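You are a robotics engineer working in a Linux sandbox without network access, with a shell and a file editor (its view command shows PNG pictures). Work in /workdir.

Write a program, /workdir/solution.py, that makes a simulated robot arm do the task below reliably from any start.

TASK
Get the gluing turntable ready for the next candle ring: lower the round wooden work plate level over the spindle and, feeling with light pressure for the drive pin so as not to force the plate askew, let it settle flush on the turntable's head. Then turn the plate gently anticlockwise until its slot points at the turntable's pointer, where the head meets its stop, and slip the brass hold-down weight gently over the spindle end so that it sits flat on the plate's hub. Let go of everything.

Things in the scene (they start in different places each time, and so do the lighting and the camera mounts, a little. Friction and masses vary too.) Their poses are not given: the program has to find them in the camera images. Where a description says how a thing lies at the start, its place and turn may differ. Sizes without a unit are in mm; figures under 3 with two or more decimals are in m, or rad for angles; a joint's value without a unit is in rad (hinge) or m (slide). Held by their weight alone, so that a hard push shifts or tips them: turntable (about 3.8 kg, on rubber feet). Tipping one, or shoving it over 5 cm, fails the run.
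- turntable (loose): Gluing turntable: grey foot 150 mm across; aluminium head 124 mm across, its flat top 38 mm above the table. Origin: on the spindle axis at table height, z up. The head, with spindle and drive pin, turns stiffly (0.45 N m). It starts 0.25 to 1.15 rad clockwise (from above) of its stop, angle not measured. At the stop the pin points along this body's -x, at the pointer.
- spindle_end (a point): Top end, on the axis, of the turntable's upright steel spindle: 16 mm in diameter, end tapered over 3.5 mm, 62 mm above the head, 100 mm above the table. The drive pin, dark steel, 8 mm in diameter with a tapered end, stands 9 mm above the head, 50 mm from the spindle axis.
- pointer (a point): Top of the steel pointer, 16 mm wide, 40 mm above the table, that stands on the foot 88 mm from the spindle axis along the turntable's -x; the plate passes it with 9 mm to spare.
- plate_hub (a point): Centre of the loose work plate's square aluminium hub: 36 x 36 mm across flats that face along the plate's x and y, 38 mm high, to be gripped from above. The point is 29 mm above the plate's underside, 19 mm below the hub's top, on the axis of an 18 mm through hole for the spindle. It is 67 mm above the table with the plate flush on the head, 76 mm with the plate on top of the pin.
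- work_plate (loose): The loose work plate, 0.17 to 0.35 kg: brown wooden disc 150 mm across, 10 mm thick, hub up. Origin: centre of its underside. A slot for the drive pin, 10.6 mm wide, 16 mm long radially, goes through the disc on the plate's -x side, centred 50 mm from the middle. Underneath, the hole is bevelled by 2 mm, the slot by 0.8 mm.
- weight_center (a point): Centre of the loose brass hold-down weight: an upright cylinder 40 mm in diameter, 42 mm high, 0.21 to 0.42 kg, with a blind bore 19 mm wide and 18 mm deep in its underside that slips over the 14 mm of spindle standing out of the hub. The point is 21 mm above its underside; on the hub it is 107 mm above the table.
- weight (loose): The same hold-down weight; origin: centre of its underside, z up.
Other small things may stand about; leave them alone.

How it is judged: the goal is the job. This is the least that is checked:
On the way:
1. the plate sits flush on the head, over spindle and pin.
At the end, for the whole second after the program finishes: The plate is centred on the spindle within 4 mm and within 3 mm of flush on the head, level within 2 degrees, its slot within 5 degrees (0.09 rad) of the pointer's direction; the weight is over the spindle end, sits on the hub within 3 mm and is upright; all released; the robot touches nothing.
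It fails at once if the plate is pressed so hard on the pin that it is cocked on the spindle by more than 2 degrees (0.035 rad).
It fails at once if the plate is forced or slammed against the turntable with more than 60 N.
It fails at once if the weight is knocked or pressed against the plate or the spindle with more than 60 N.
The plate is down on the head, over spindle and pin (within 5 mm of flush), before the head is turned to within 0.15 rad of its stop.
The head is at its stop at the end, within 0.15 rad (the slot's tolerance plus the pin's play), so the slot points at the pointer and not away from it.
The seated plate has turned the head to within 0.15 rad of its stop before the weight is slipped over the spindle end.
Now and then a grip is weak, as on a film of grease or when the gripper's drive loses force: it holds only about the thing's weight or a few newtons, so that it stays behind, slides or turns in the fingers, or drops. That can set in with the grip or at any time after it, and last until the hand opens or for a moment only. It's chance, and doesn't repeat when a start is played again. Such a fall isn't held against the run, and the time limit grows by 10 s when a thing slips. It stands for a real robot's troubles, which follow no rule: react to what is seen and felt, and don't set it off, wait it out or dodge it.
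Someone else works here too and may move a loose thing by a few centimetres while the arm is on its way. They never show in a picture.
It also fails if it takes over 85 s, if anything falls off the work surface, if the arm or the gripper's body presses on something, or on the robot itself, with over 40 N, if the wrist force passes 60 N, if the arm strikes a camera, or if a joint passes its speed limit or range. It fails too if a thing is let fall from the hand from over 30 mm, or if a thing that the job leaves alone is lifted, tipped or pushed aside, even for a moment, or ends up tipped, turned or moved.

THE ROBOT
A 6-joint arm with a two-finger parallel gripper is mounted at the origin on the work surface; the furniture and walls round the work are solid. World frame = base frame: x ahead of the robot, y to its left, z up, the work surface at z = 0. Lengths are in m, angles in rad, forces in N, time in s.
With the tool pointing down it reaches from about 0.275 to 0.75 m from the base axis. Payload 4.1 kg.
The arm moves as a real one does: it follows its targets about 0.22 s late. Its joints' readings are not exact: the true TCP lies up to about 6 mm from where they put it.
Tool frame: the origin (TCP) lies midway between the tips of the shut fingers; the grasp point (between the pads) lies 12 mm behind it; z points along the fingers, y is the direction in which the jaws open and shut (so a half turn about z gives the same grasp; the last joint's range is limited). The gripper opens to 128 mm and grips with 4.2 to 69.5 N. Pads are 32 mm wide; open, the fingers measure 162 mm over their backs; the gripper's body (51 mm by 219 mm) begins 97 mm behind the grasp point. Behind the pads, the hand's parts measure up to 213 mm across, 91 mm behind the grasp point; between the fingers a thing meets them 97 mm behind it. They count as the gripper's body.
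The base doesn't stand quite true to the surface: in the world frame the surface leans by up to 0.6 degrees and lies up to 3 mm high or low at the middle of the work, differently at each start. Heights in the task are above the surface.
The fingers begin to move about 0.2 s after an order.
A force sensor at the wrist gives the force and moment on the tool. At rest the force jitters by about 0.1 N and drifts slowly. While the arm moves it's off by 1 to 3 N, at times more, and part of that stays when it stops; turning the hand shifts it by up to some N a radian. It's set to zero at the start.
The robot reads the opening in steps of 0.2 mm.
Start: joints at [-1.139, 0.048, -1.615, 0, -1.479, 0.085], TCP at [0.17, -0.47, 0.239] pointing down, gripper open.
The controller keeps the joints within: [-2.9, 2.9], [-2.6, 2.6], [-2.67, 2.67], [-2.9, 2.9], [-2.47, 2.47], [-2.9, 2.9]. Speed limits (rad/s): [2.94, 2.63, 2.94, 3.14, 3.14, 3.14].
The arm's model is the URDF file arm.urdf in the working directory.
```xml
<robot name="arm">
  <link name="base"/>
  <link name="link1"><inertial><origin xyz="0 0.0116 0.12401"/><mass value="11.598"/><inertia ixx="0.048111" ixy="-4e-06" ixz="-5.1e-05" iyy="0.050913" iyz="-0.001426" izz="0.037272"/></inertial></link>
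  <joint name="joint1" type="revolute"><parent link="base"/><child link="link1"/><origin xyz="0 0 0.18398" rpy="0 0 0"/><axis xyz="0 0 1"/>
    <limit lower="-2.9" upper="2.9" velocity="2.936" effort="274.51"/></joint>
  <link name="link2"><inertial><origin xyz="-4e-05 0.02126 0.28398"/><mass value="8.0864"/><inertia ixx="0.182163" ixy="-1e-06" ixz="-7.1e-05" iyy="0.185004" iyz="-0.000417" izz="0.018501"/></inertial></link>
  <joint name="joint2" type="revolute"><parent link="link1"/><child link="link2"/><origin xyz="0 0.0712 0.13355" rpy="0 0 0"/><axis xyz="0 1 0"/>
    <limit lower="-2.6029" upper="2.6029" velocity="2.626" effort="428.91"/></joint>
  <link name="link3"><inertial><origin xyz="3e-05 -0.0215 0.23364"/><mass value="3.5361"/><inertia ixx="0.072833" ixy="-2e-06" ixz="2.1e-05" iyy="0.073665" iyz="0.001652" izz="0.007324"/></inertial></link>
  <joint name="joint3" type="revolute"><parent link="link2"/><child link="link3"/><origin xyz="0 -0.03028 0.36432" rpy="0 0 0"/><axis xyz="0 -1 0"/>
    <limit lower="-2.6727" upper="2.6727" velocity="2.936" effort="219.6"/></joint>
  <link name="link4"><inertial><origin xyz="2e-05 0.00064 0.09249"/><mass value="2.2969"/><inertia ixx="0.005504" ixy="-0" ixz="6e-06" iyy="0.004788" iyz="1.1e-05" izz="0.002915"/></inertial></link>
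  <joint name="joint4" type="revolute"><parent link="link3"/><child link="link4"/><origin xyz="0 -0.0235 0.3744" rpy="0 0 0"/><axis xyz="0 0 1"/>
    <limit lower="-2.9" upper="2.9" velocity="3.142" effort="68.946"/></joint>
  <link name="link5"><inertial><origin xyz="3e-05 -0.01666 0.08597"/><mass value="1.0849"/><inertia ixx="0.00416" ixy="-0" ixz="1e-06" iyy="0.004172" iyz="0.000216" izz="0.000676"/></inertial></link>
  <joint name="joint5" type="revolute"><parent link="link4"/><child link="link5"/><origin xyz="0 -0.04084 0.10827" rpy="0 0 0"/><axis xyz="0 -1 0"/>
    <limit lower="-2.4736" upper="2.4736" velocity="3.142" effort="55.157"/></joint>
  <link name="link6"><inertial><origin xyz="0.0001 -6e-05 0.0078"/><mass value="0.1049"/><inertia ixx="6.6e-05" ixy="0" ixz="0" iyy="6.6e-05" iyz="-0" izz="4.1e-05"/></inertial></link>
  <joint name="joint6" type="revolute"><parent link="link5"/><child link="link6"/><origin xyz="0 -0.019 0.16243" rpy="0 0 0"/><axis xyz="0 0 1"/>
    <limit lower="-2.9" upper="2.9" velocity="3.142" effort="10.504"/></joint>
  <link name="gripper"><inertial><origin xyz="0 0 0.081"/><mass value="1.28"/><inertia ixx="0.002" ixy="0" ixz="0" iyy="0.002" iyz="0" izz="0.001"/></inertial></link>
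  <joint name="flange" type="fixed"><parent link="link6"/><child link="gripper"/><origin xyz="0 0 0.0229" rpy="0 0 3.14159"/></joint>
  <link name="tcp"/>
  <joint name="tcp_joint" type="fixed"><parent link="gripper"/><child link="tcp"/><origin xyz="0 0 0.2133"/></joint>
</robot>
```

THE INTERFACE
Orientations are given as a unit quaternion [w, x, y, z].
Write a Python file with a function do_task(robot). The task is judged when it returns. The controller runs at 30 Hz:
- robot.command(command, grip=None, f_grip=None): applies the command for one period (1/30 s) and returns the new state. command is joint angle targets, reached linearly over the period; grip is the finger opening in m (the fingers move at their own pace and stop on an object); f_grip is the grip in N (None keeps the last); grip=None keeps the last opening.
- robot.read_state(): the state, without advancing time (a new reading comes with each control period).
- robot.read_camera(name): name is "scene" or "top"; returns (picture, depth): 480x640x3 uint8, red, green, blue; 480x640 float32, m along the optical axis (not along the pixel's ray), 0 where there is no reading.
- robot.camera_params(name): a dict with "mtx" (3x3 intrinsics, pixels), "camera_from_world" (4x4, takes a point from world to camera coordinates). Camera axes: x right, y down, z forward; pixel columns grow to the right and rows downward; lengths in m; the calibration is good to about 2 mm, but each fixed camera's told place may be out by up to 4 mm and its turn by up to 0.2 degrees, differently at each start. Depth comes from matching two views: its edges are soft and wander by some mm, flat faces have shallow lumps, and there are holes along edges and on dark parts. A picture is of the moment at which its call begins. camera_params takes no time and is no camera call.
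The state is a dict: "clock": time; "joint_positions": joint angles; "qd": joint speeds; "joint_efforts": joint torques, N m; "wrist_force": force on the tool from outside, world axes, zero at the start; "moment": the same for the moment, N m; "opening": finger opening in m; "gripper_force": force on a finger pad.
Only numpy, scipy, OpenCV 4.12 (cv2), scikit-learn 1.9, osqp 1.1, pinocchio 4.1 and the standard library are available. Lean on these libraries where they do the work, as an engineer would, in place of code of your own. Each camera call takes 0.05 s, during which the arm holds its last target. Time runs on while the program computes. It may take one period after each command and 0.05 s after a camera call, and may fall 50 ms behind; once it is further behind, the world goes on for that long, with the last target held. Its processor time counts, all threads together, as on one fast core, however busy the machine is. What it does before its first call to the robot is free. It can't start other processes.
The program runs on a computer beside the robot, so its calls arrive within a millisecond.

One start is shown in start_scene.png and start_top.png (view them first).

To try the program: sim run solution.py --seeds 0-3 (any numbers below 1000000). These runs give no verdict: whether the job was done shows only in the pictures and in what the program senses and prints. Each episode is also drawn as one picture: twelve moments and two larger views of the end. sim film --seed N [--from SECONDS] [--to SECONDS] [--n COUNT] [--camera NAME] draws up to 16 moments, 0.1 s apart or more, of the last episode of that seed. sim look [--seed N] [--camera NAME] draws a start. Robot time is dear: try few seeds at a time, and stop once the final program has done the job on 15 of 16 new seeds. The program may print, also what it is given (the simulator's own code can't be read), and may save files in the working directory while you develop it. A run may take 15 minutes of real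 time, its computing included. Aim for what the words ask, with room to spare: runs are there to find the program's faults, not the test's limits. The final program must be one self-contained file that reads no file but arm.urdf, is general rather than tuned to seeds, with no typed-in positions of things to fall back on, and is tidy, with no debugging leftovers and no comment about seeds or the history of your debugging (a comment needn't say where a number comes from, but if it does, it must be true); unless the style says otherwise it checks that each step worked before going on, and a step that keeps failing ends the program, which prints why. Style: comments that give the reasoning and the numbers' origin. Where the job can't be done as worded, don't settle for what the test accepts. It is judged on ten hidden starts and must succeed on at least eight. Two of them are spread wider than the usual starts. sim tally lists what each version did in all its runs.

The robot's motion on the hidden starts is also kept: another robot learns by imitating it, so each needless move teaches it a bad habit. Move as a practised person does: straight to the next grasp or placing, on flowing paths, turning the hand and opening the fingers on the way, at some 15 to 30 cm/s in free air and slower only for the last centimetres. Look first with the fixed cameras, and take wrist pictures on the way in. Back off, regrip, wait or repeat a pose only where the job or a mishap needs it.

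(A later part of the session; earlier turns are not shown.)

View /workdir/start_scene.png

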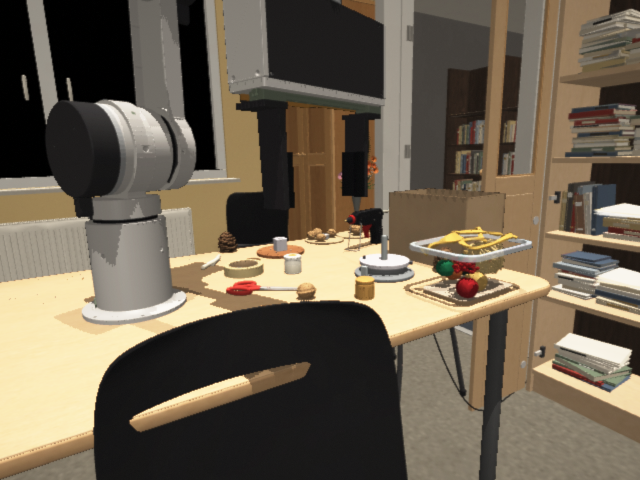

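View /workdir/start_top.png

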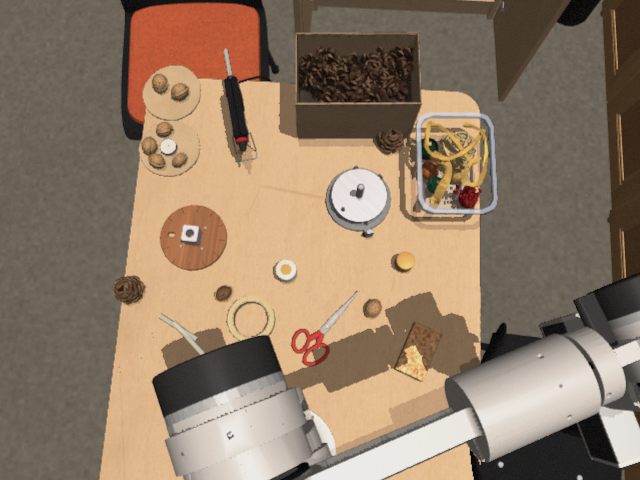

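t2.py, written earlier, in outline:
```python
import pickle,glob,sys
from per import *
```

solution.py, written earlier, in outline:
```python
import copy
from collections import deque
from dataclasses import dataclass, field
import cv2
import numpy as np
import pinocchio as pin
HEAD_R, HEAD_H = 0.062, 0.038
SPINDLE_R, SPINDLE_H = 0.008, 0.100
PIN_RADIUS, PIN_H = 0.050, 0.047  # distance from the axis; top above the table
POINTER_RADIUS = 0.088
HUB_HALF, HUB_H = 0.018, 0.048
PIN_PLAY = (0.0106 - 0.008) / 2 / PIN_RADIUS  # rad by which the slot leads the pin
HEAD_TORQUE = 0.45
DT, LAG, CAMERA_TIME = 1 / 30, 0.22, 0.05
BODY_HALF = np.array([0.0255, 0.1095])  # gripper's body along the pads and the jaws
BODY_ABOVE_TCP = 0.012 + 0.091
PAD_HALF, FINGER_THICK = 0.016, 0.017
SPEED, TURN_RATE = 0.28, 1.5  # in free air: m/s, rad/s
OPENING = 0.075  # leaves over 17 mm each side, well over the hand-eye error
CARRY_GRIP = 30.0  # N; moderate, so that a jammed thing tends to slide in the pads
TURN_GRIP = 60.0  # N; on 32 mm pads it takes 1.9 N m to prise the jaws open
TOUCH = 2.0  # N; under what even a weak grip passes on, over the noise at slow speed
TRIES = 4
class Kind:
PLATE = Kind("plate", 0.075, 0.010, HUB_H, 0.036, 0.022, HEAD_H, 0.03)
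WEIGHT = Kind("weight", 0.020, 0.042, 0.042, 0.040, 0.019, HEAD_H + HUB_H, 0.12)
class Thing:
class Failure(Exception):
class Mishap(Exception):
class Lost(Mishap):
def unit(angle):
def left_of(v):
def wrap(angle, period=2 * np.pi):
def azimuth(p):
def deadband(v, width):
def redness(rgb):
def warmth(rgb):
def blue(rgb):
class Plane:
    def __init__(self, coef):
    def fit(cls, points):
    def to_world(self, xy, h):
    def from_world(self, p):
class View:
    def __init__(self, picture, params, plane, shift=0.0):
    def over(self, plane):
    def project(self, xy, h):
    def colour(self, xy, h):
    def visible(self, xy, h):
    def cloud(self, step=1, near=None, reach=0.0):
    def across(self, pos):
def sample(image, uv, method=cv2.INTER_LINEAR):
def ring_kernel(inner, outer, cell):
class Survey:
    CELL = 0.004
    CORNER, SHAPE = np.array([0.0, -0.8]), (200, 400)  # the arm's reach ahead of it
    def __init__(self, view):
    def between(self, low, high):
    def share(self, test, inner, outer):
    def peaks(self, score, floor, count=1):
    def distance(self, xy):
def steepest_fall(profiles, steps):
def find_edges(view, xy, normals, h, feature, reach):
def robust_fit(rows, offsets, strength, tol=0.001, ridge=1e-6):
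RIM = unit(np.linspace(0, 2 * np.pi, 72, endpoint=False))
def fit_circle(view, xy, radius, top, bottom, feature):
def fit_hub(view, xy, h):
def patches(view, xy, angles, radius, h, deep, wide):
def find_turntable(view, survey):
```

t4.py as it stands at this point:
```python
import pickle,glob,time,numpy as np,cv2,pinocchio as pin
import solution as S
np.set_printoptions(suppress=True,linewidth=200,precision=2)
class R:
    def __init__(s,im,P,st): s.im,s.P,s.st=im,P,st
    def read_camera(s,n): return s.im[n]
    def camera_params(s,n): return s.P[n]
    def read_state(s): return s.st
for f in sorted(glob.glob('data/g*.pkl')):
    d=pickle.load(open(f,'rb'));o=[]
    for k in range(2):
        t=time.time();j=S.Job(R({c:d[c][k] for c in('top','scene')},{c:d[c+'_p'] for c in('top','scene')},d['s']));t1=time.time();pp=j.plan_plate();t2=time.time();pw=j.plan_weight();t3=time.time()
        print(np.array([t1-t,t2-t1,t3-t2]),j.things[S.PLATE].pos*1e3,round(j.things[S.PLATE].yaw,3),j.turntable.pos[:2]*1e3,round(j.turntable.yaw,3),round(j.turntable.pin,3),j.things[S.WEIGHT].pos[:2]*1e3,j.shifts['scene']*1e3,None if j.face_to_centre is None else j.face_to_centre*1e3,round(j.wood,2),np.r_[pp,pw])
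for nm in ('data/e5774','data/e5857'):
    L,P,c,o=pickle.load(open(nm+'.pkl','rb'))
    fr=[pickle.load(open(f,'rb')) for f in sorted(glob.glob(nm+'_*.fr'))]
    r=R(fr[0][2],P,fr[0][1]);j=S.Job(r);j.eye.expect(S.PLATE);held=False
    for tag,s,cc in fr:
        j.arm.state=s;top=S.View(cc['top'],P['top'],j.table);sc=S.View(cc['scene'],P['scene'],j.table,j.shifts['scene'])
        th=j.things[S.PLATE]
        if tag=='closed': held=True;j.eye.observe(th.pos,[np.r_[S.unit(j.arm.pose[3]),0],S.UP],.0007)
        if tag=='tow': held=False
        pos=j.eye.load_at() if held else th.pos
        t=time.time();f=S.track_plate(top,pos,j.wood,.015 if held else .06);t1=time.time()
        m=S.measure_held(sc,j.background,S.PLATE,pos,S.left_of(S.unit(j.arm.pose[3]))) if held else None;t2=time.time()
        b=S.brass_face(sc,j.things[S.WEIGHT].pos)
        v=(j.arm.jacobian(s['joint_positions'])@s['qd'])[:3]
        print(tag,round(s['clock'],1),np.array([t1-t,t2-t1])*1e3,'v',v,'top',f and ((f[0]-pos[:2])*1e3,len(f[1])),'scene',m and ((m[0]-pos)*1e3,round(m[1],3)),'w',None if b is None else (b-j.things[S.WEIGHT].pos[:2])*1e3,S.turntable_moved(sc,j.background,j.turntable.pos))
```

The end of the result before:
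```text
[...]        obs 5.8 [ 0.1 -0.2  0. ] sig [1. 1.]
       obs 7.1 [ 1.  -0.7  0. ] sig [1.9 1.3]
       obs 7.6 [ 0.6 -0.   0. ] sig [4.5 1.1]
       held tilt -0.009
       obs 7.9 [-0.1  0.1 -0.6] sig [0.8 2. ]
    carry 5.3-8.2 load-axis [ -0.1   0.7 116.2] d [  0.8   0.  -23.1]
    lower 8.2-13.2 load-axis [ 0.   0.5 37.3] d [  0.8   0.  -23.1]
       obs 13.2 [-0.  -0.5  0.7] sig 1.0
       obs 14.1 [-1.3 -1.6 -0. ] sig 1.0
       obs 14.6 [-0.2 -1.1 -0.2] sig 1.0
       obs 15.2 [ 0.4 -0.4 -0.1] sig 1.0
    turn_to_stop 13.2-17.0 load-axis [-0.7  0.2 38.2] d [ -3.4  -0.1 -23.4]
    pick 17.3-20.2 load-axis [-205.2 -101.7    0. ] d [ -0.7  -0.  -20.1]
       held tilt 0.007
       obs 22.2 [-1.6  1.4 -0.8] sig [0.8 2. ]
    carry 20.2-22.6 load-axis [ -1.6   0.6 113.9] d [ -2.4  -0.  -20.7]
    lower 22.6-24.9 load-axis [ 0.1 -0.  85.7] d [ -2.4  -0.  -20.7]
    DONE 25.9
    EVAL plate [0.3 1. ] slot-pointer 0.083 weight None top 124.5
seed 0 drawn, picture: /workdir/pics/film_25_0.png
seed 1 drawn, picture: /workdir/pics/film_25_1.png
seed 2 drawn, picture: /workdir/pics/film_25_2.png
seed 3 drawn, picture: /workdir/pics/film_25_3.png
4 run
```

```bash
cd /workdir; cat > pl.py <<'E'
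import sys
from t2 import *
import solution as S, pinocchio as pin
M=pin.buildModelFromUrdf('arm.urdf');D=M.createData();F=M.getFrameId('tcp')
def fk(q): pin.framesForwardKinematics(M,D,q);return D.oMf[F].translation.copy()
def show(nm,a=0,b=99):
    L=[l for l in pickle.load(open('data/%s.pkl'%nm,'rb'))[0] if a<l[2]['clock']<b and l[0]!='eval']
    t=np.array([l[2]['clock'] for l in L]);g=lambda k:np.array([l[2][k] for l in L]);q=g('joint_positions');P=np.array([fk(x) for x in q]);W=np.array([l[4]-l[3] for l in L]);qc=np.array([l[1] for l in L])
    v=np.gradient(P,t,axis=0);yaw=q[:,0]-q[:,5]
    return plot(t,[(nm+' h',np.array([l[5][2] for l in L])),('speed',np.linalg.norm(v,axis=1)),('yaw',np.c_[yaw,qc[:,0]-qc[:,5]]),('F',W[:,:3]),('Mz',W[:,5]),('grip',np.c_[g('opening')*1e3,g('gripper_force')])],H=150)
if __name__=='__main__':
    cv2.imwrite('a.png',np.vstack([show(*[x if i==0 else float(x) for i,x in enumerate(a.split(','))]) for a in sys.argv[1:]]))
E
python pl.py r585_168 r586_272; python - <<'E'
import pickle,cv2,numpy as np
T=[]
for n,(u,v) in dict(r577_138=(345,190),r585_168=(315,170),r592_248=(303,175),r586_272=(347,178)).items():
    F=pickle.load(open('/workdir/data/%s.frs'%n,'rb'));im=F[-1][3];T.append(cv2.resize(im[v-55:v+55,u-55:u+55,::-1],None,fx=4,fy=4,interpolation=2))
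cv2.imwrite('/workdir/b.png',np.hstack(T))
E
```

View /workdir/a.png

View /workdir/b.png

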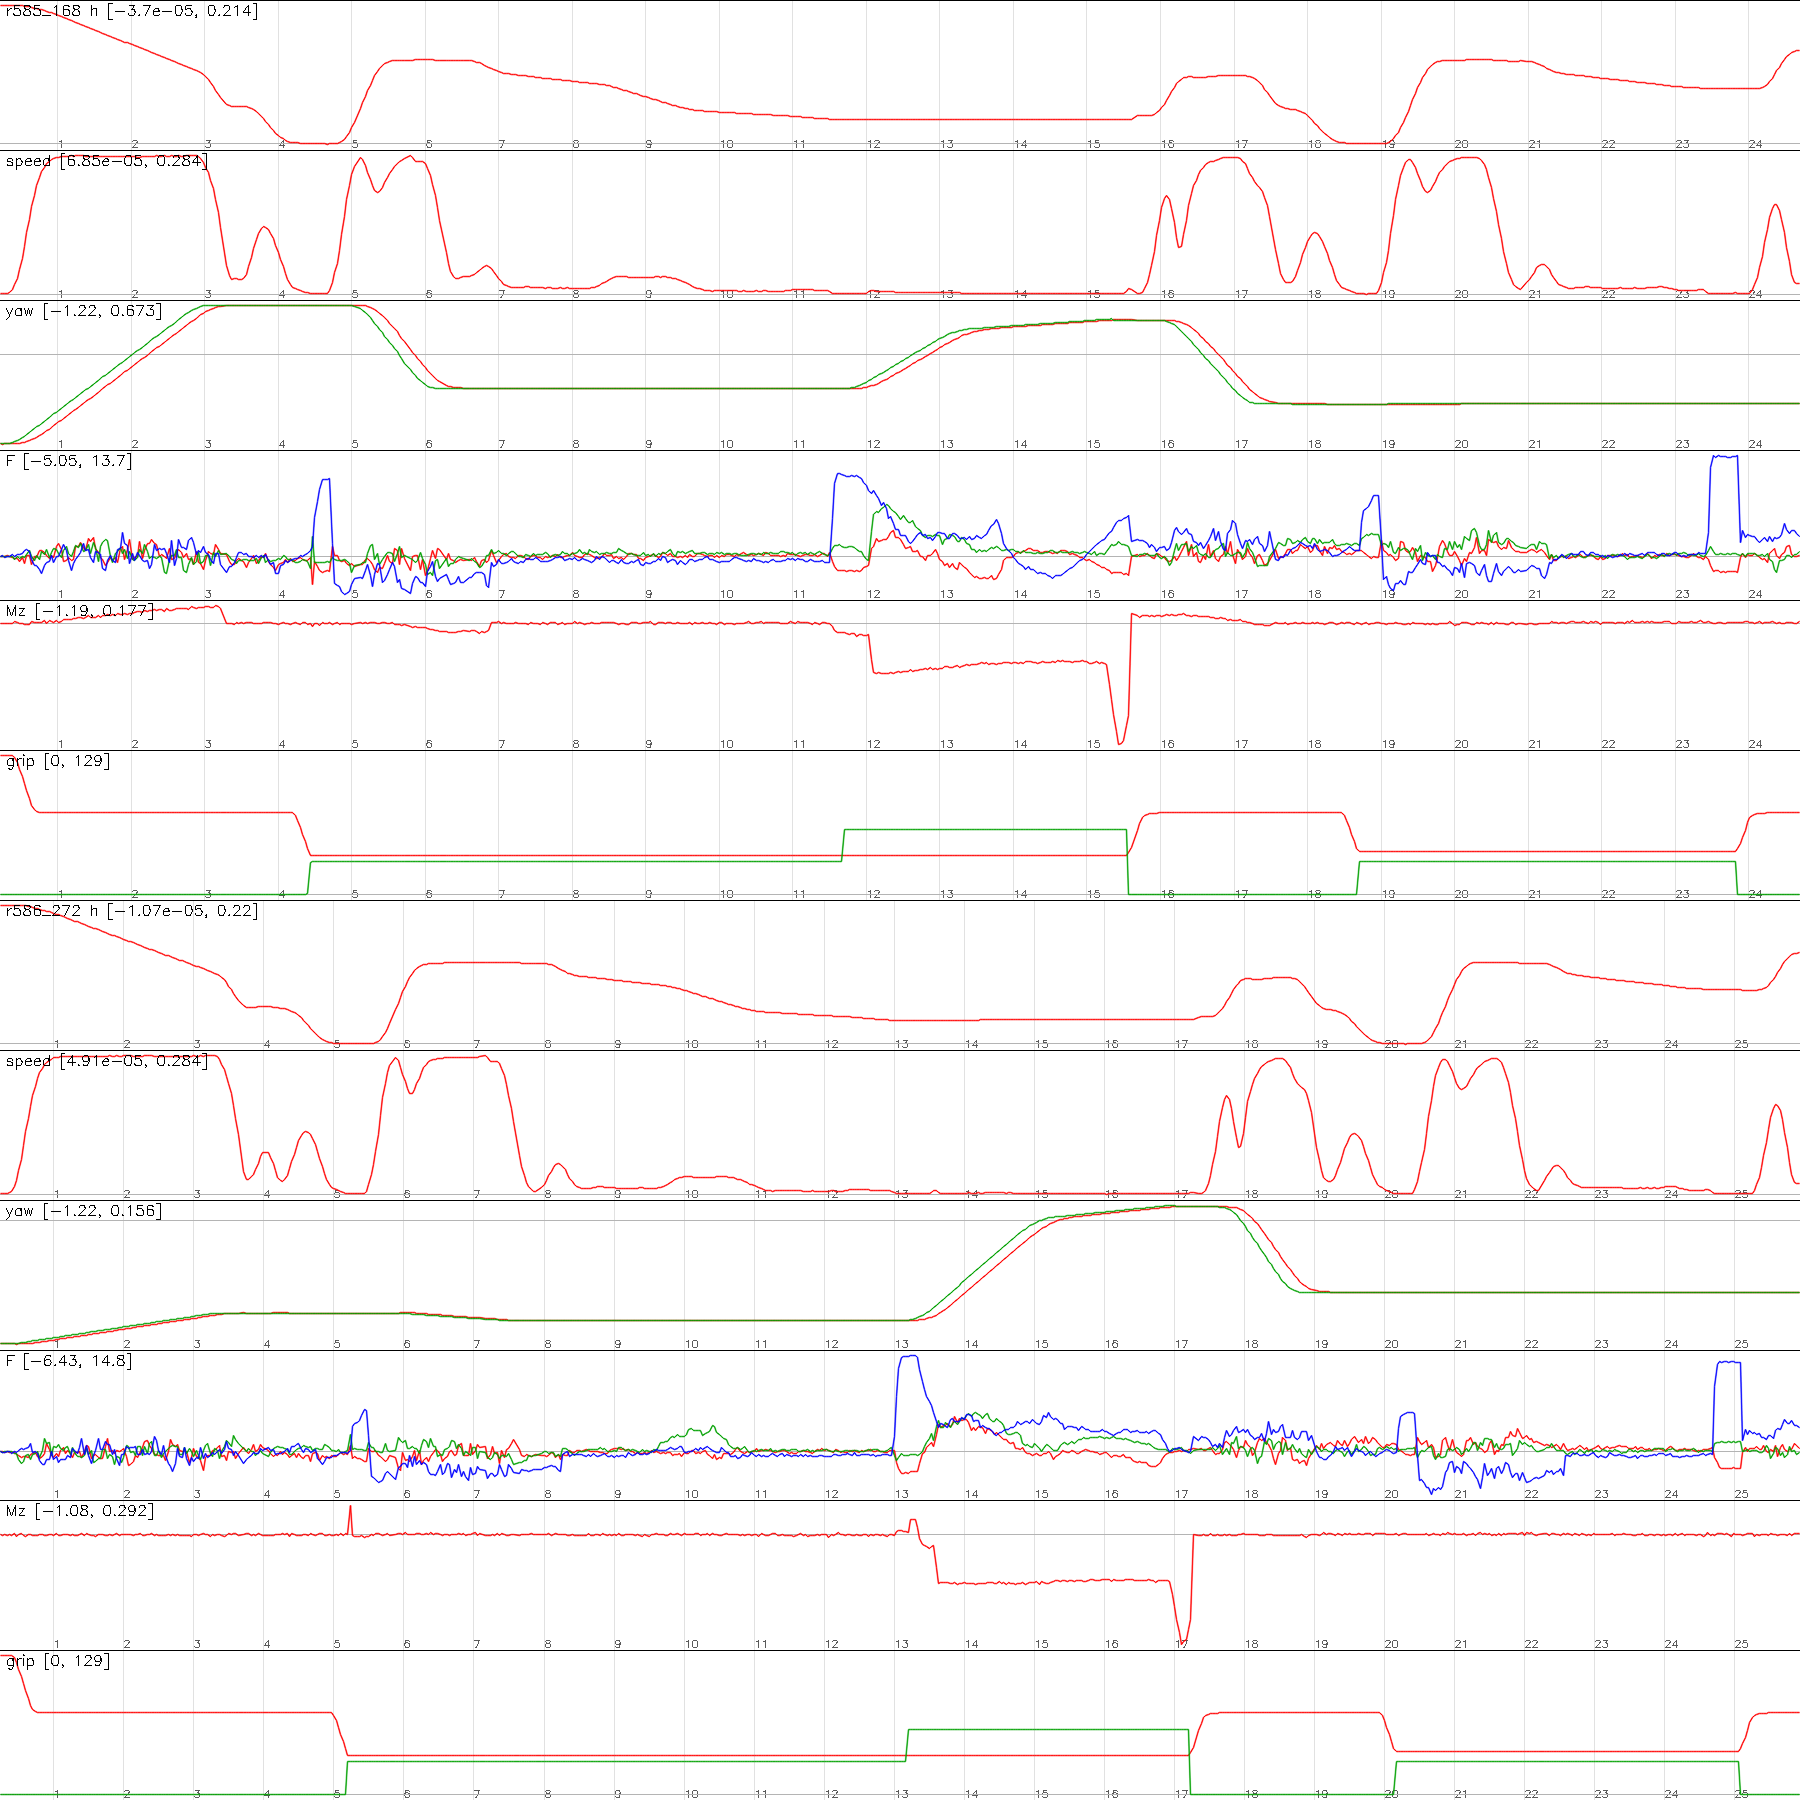

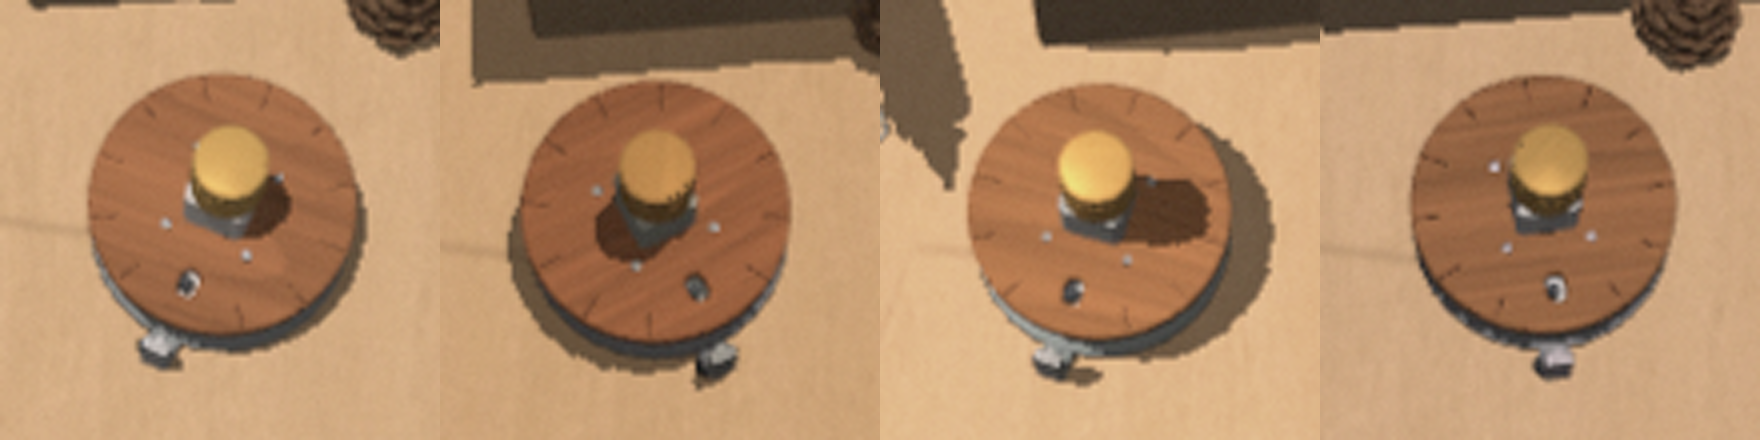

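```bash
cd /workdir; cat > t6.py <<'E'
import pickle,cv2,sys,numpy as np,solution as S
T=[]
for n in sys.argv[1:]:
    L,P,c,sh=pickle.load(open('data/%s.pkl'%n,'rb'));F=pickle.load(open('data/%s.frs'%n,'rb'));pl=S.Plane(c)
    v0=S.View(F[0][3:],P['top'],pl);v1=S.View(F[-1][3:],P['top'],pl);sv=S.Survey(v0);t=S.find_turntable(v0,sv);p=S.find_plate(v0,sv,t.pos)
    r,s=np.mgrid[-.03:.11:.0003,-.035:.035:.0003];u=S.unit(t.yaw);g=t.pos[:2]+r[...,None]*u+s[...,None]*S.left_of(u)
    ims=[np.clip(v.colour(g,h)*1.2,0,255).astype(np.uint8)[...,::-1].copy() for v,h in((v0,.04),(v1,.04),(v1,.048))]
    for im in ims: im[::4,117]=(255,0,0)
    T.append(np.hstack(ims))
    y=lambda ph:[l[2]['joint_positions'][0]-l[2]['joint_positions'][5] for l in L if l[0]==ph]
    tt=[l for l in L if l[0]=='turn_to_stop'];yy=np.array(y('turn_to_stop'));mz=np.array([l[4][5]-l[3][5] for l in tt])
    print(n,'ptr',t.yaw,'sweep',t.yaw-t.pin,'engage',yy[np.argmax(mz<-.3)]-yy[0],'end',yy[-1]-yy[0])
cv2.imwrite('b.png',np.vstack([np.hstack(T[i:i+2]) for i in range(0,len(T),2)]))
E
python t6.py r577_138 r585_168 r592_248 r586_272
```

View /workdir/b.png

```text
r577_138 ptr 2.7121135677841055 sweep 0.4120000000000008 engage 0.030757755230427453 end 0.4721801856202934
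r585_168 ptr 3.5029637816628307 sweep 0.8320000000000007 engage 0.03923870357282916 end 0.936569047464397
r592_248 ptr 2.7964660776602015 sweep 0.6080000000000005 engage 0.031020604081533176 end 0.6454134995609524
r586_272 ptr 3.188133913389215 sweep 1.036000000000001 engage 0.0519772217032054 end 1.1286957376116897
```

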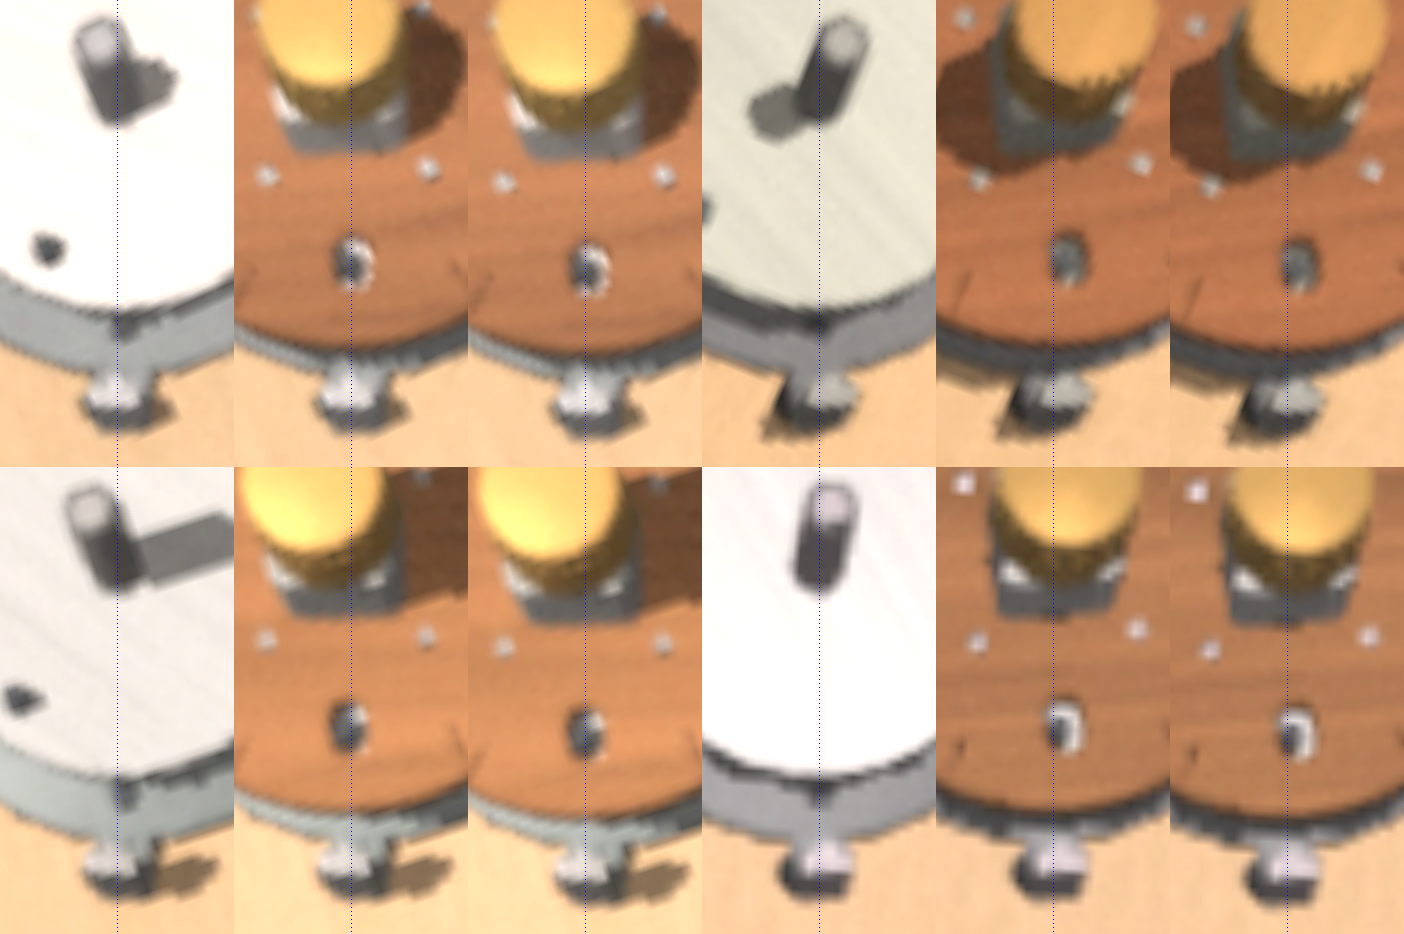

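```bash
cd /workdir; cat > idle.py <<'E'
def do_task(robot):
    q=robot.read_state()['joint_positions']
    for i in range(240): robot.command(q)
E
sim run idle.py --seeds 2-3 | grep -v drawn; cat > t7.py <<'E'
from pl import *
L=pickle.load(open('data/r585_168.pkl','rb'))[0]
for l in L:
    if 23.3<l[2]['clock']<23.9 or 11.4<l[2]['clock']<12.2: print(round(l[2]['clock'],2),(fk(l[1])*1e3)[2].round(2),(fk(l[2]['joint_positions'])*1e3)[2].round(2),(l[4]-l[3]))
for n,true in dict(r577_138=.441,r585_168=.897,r592_248=.614,r586_272=1.077).items():
    L,P,c,sh=pickle.load(open('data/%s.pkl'%n,'rb'));F=pickle.load(open('data/%s.frs'%n,'rb'));v=S.View(F[0][3:],P['top'],S.Plane(c));t=S.find_turntable(v,S.Survey(v));o=[]
    a=t.yaw+np.arange(-.25,.25,.005)
    for h in(.034,.025,.02,.015):
        tint=S.warmth(S.patches(v,t.pos[:2],a,.088,h,.002,.007)).mean(1);g=np.maximum((tint.min()+np.median(tint))/2-tint,1e-9);o.append(np.average(a,weights=g)-t.pin-true)
    print(n,np.array(o)*100)
E
python t7.py
```

```text
seed 2: ran (9.3 s)
  peaks (forces smoothed over 0.04 s; joint_speed as a share of its limit): {'wrist_N': 0.02, 'joint_speed': 0.0}
seed 3: ran (9.3 s)
  peaks (forces smoothed over 0.04 s; joint_speed as a share of its limit): {'wrist_N': 0.04, 'joint_speed': 0.0}
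2 run
11.43 58.91 60.61 [ 0.43  0.29 -0.85  0.02  0.02  0.  ]
11.47 58.65 60.35 [-0.01  0.17 -0.82  0.03  0.02 -0.01]
11.5 58.38 60.16 [ 0.5   0.23 -0.79  0.02  0.01 -0.  ]
11.53 59.86 60.07 [-0.63  1.05  5.16 -0.09  0.2  -0.03]
11.57 59.87 60.06 [-1.36  1.48  9.81 -0.19  0.38 -0.08]
11.6 59.89 60.05 [-1.91  1.5  11.23 -0.3   0.49 -0.09]
11.63 59.92 60.03 [-1.83  1.56 11.22 -0.28  0.48 -0.1 ]
11.67 59.94 60.04 [-1.85  1.39 11.1  -0.31  0.49 -0.09]
11.7 59.99 60.04 [-1.83  1.23 10.86 -0.31  0.5  -0.1 ]
11.73 60.02 60.04 [-1.99  1.19 10.8  -0.33  0.5  -0.11]
11.77 60.04 60.01 [-1.93  1.32 10.71 -0.31  0.5  -0.11]
11.8 60.07 60.02 [-1.89  1.32 10.87 -0.3   0.52 -0.1 ]
11.83 60.1 60.03 [-1.96  1.27 10.8  -0.31  0.51 -0.1 ]
11.87 60.12 60.04 [-1.85  0.9  10.88 -0.42  0.48 -0.13]
11.9 60.15 60.04 [-2.03  0.73 10.63 -0.45  0.48 -0.12]
11.93 60.17 60.03 [-1.85  0.71 10.48 -0.47  0.47 -0.12]
11.97 60.2 60.05 [-1.51  0.1  10.01 -0.54  0.44 -0.13]
12.0 60.22 60.04 [-1.32 -0.39  9.5  -0.54  0.45 -0.12]
12.03 60.24 60.06 [-1.16 -0.48  8.93 -0.56  0.39 -0.11]
12.07 60.26 60.06 [ 1.13  3.31  8.53  0.35 -0.16 -0.36]
12.1 60.28 60.07 [ 1.41  5.6   8.91  0.8  -0.27 -0.48]
12.13 60.3 60.08 [ 2.4   6.11  8.2   0.79 -0.38 -0.49]
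12.17 60.31 60.08 [ 1.97  5.91  7.77  0.87 -0.44 -0.49]
23.32 102.04 103.81 [-0.17  0.42  0.49 -0.01  0.01  0.01]
23.35 101.77 103.54 [-0.11  0.16  0.42 -0.    0.01  0.03]
23.38 101.5 103.25 [-0.36  0.01  0.4  -0.    0.01  0.  ]
23.42 101.24 102.97 [-0.    0.17  0.45 -0.    0.01  0.  ]
23.45 100.97 102.87 [-0.35  0.77  3.24  0.08  0.12  0.01]
23.48 102.57 102.85 [-1.24  1.37 11.96  0.17  0.35  0.  ]
23.52 102.6 102.86 [-2.    0.74 13.68  0.03  0.57 -0.  ]
23.55 102.63 102.85 [-1.86  0.29 13.39 -0.09  0.57 -0.01]
23.58 102.66 102.84 [-1.93  0.28 13.58 -0.11  0.59  0.  ]
23.62 102.7 102.85 [-2.13  0.37 13.43 -0.11  0.58  0.01]
23.65 102.73 102.84 [-2.    0.25 13.53 -0.12  0.6  -0.01]
23.68 102.73 102.84 [-2.13  0.23 13.44 -0.1   0.59 -0.  ]
23.72 102.73 102.83 [-2.08  0.36 13.38 -0.11  0.58  0.  ]
23.75 102.73 102.85 [-2.05  0.24 13.4  -0.11  0.58  0.01]
23.78 102.73 102.84 [-2.01  0.34 13.45 -0.1   0.58  0.01]
23.82 102.73 102.86 [-1.96  0.38 13.44 -0.1   0.59  0.01]
23.85 102.73 102.7 [-2.1   0.29 13.56 -0.11  0.59  0.01]
23.88 102.79 102.73 [-0.2   0.12  1.85 -0.    0.05  0.01]
r577_138 [-2.89 -3.79 -4.11 -4.25]
r585_168 [-6.51 -5.93 -5.47 -4.93]
r592_248 [-0.6  -1.84 -2.31 -2.76]
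r586_272 [-4.1  -4.14 -4.11 -3.84]
```

```bash
cd /workdir; cat > t8.py <<'E'
from pl import *
import sys
def d(n,t,xy):
    L=pickle.load(open('data/%s.pkl'%n,'rb'))[0]
    for dt in(-.6,-.3,-.05,0.05):
        l=min(L,key=lambda l:abs(l[2]['clock']-t-dt));p=fk(l[2]['joint_positions']);print(n,t+dt,np.linalg.norm(p[:2]-xy).round(3),p[2].round(3))
d('r592_248',3.4,[.486,.2485]);d('r586_272',2.6,[.490,.272])
L=pickle.load(open('data/e5857.pkl','rb'))[0]
for t in(2.8,3.1,3.35,3.45):
    l=min(L,key=lambda l:abs(l[3]['clock']-t));print(t,np.linalg.norm(l[2][:2]-[.455,.1686])*.783/.70,l[2][2])
E
python t8.py
```

```text
r592_248 2.8 0.181 0.213
r592_248 3.1 0.097 0.209
r592_248 3.35 0.027 0.195
r592_248 3.4499999999999997 0.012 0.176
r586_272 2.0 0.427 0.184
r586_272 2.3000000000000003 0.343 0.172
r586_272 2.5500000000000003 0.268 0.162
r586_272 2.65 0.25 0.159
2.8 0.2985529807217954 0.17164477531270406
3.1 0.21607542559177886 0.16111874383685984
3.35 0.13939587595192687 0.148762435757585
3.45 0.11621086052585852 0.14671681125952477
```

```bash
cd /workdir; cat > t9.py <<'E'
from pl import *
def rise2(v,sp):
    far=S.azimuth(sp[:2]-v.eye[:2])+np.outer([-1,1],np.linspace(.3,1.,15)).ravel()
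    steps=np.arange(-.009,.0091,.0005);rim=np.repeat((sp[:2]+.062*S.unit(far))[:,None],len(steps),1)
    o=[]
    for f in(lambda c:-S.warmth(c),lambda c:c[...,2]-.7*c[...,0]):
        e,g=S.steepest_fall(f(v.colour(rim,.038+steps)),steps);o+=[np.median(e)*1e3,np.std(e)*1e3]
    return np.array(o)
for n in 'r577_138 r585_168 r592_248 r586_272'.split():
    L,P,c,sh=pickle.load(open('data/%s.pkl'%n,'rb'));F=pickle.load(open('data/%s.frs'%n,'rb'));v=S.View(F[0][3:],P['top'],S.Plane(c));t=S.find_turntable(v,S.Survey(v))
    print(n,rise2(S.View(F[1][3:],P['scene'],S.Plane(c),sh['scene']),t.pos))
exec(open('t4.py').read().split("for f in sorted")[0])
for f in sorted(glob.glob('data/g*.pkl')):
    d=pickle.load(open(f,'rb'));j=S.Job(R({c:d[c][0] for c in('top','scene')},{c:d[c+'_p'] for c in('top','scene')},d['s']));print(rise2(j.background,j.turntable.pos))
E
python t9.py
```

```text
r577_138 [-0.64  1.14 -1.66  1.79]
r585_168 [ 0.64  0.83 -0.11  0.65]
r592_248 [-2.21  0.73 -3.    1.29]
r586_272 [ 0.88  0.93 -0.31  2.09]
[-2.19  0.75 -2.64  1.35]
[ 0.59  0.81 -0.1   0.66]
[ 0.84  0.93 -0.27  2.09]
[-0.63  1.46 -1.52  1.83]
[-1.06  1.22 -1.27  1.62]
[ 0.06  0.81 -0.39  0.78]
[ 0.31  1.54 -0.85  2.09]
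[ 0.25  0.75 -0.98  1.39]
[1.06 0.9  0.88 2.17]
[ 0.17  0.85 -0.33  0.71]
[-1.19  0.53 -1.9   0.65]
[ 0.35  2.09 -0.8   1.3 ]
[-0.06  0.78 -0.46  1.19]
[0.52 1.51 0.19 1.25]
[ 0.05  0.51 -0.17  0.54]
[-1.61  0.69 -1.86  1.54]
```

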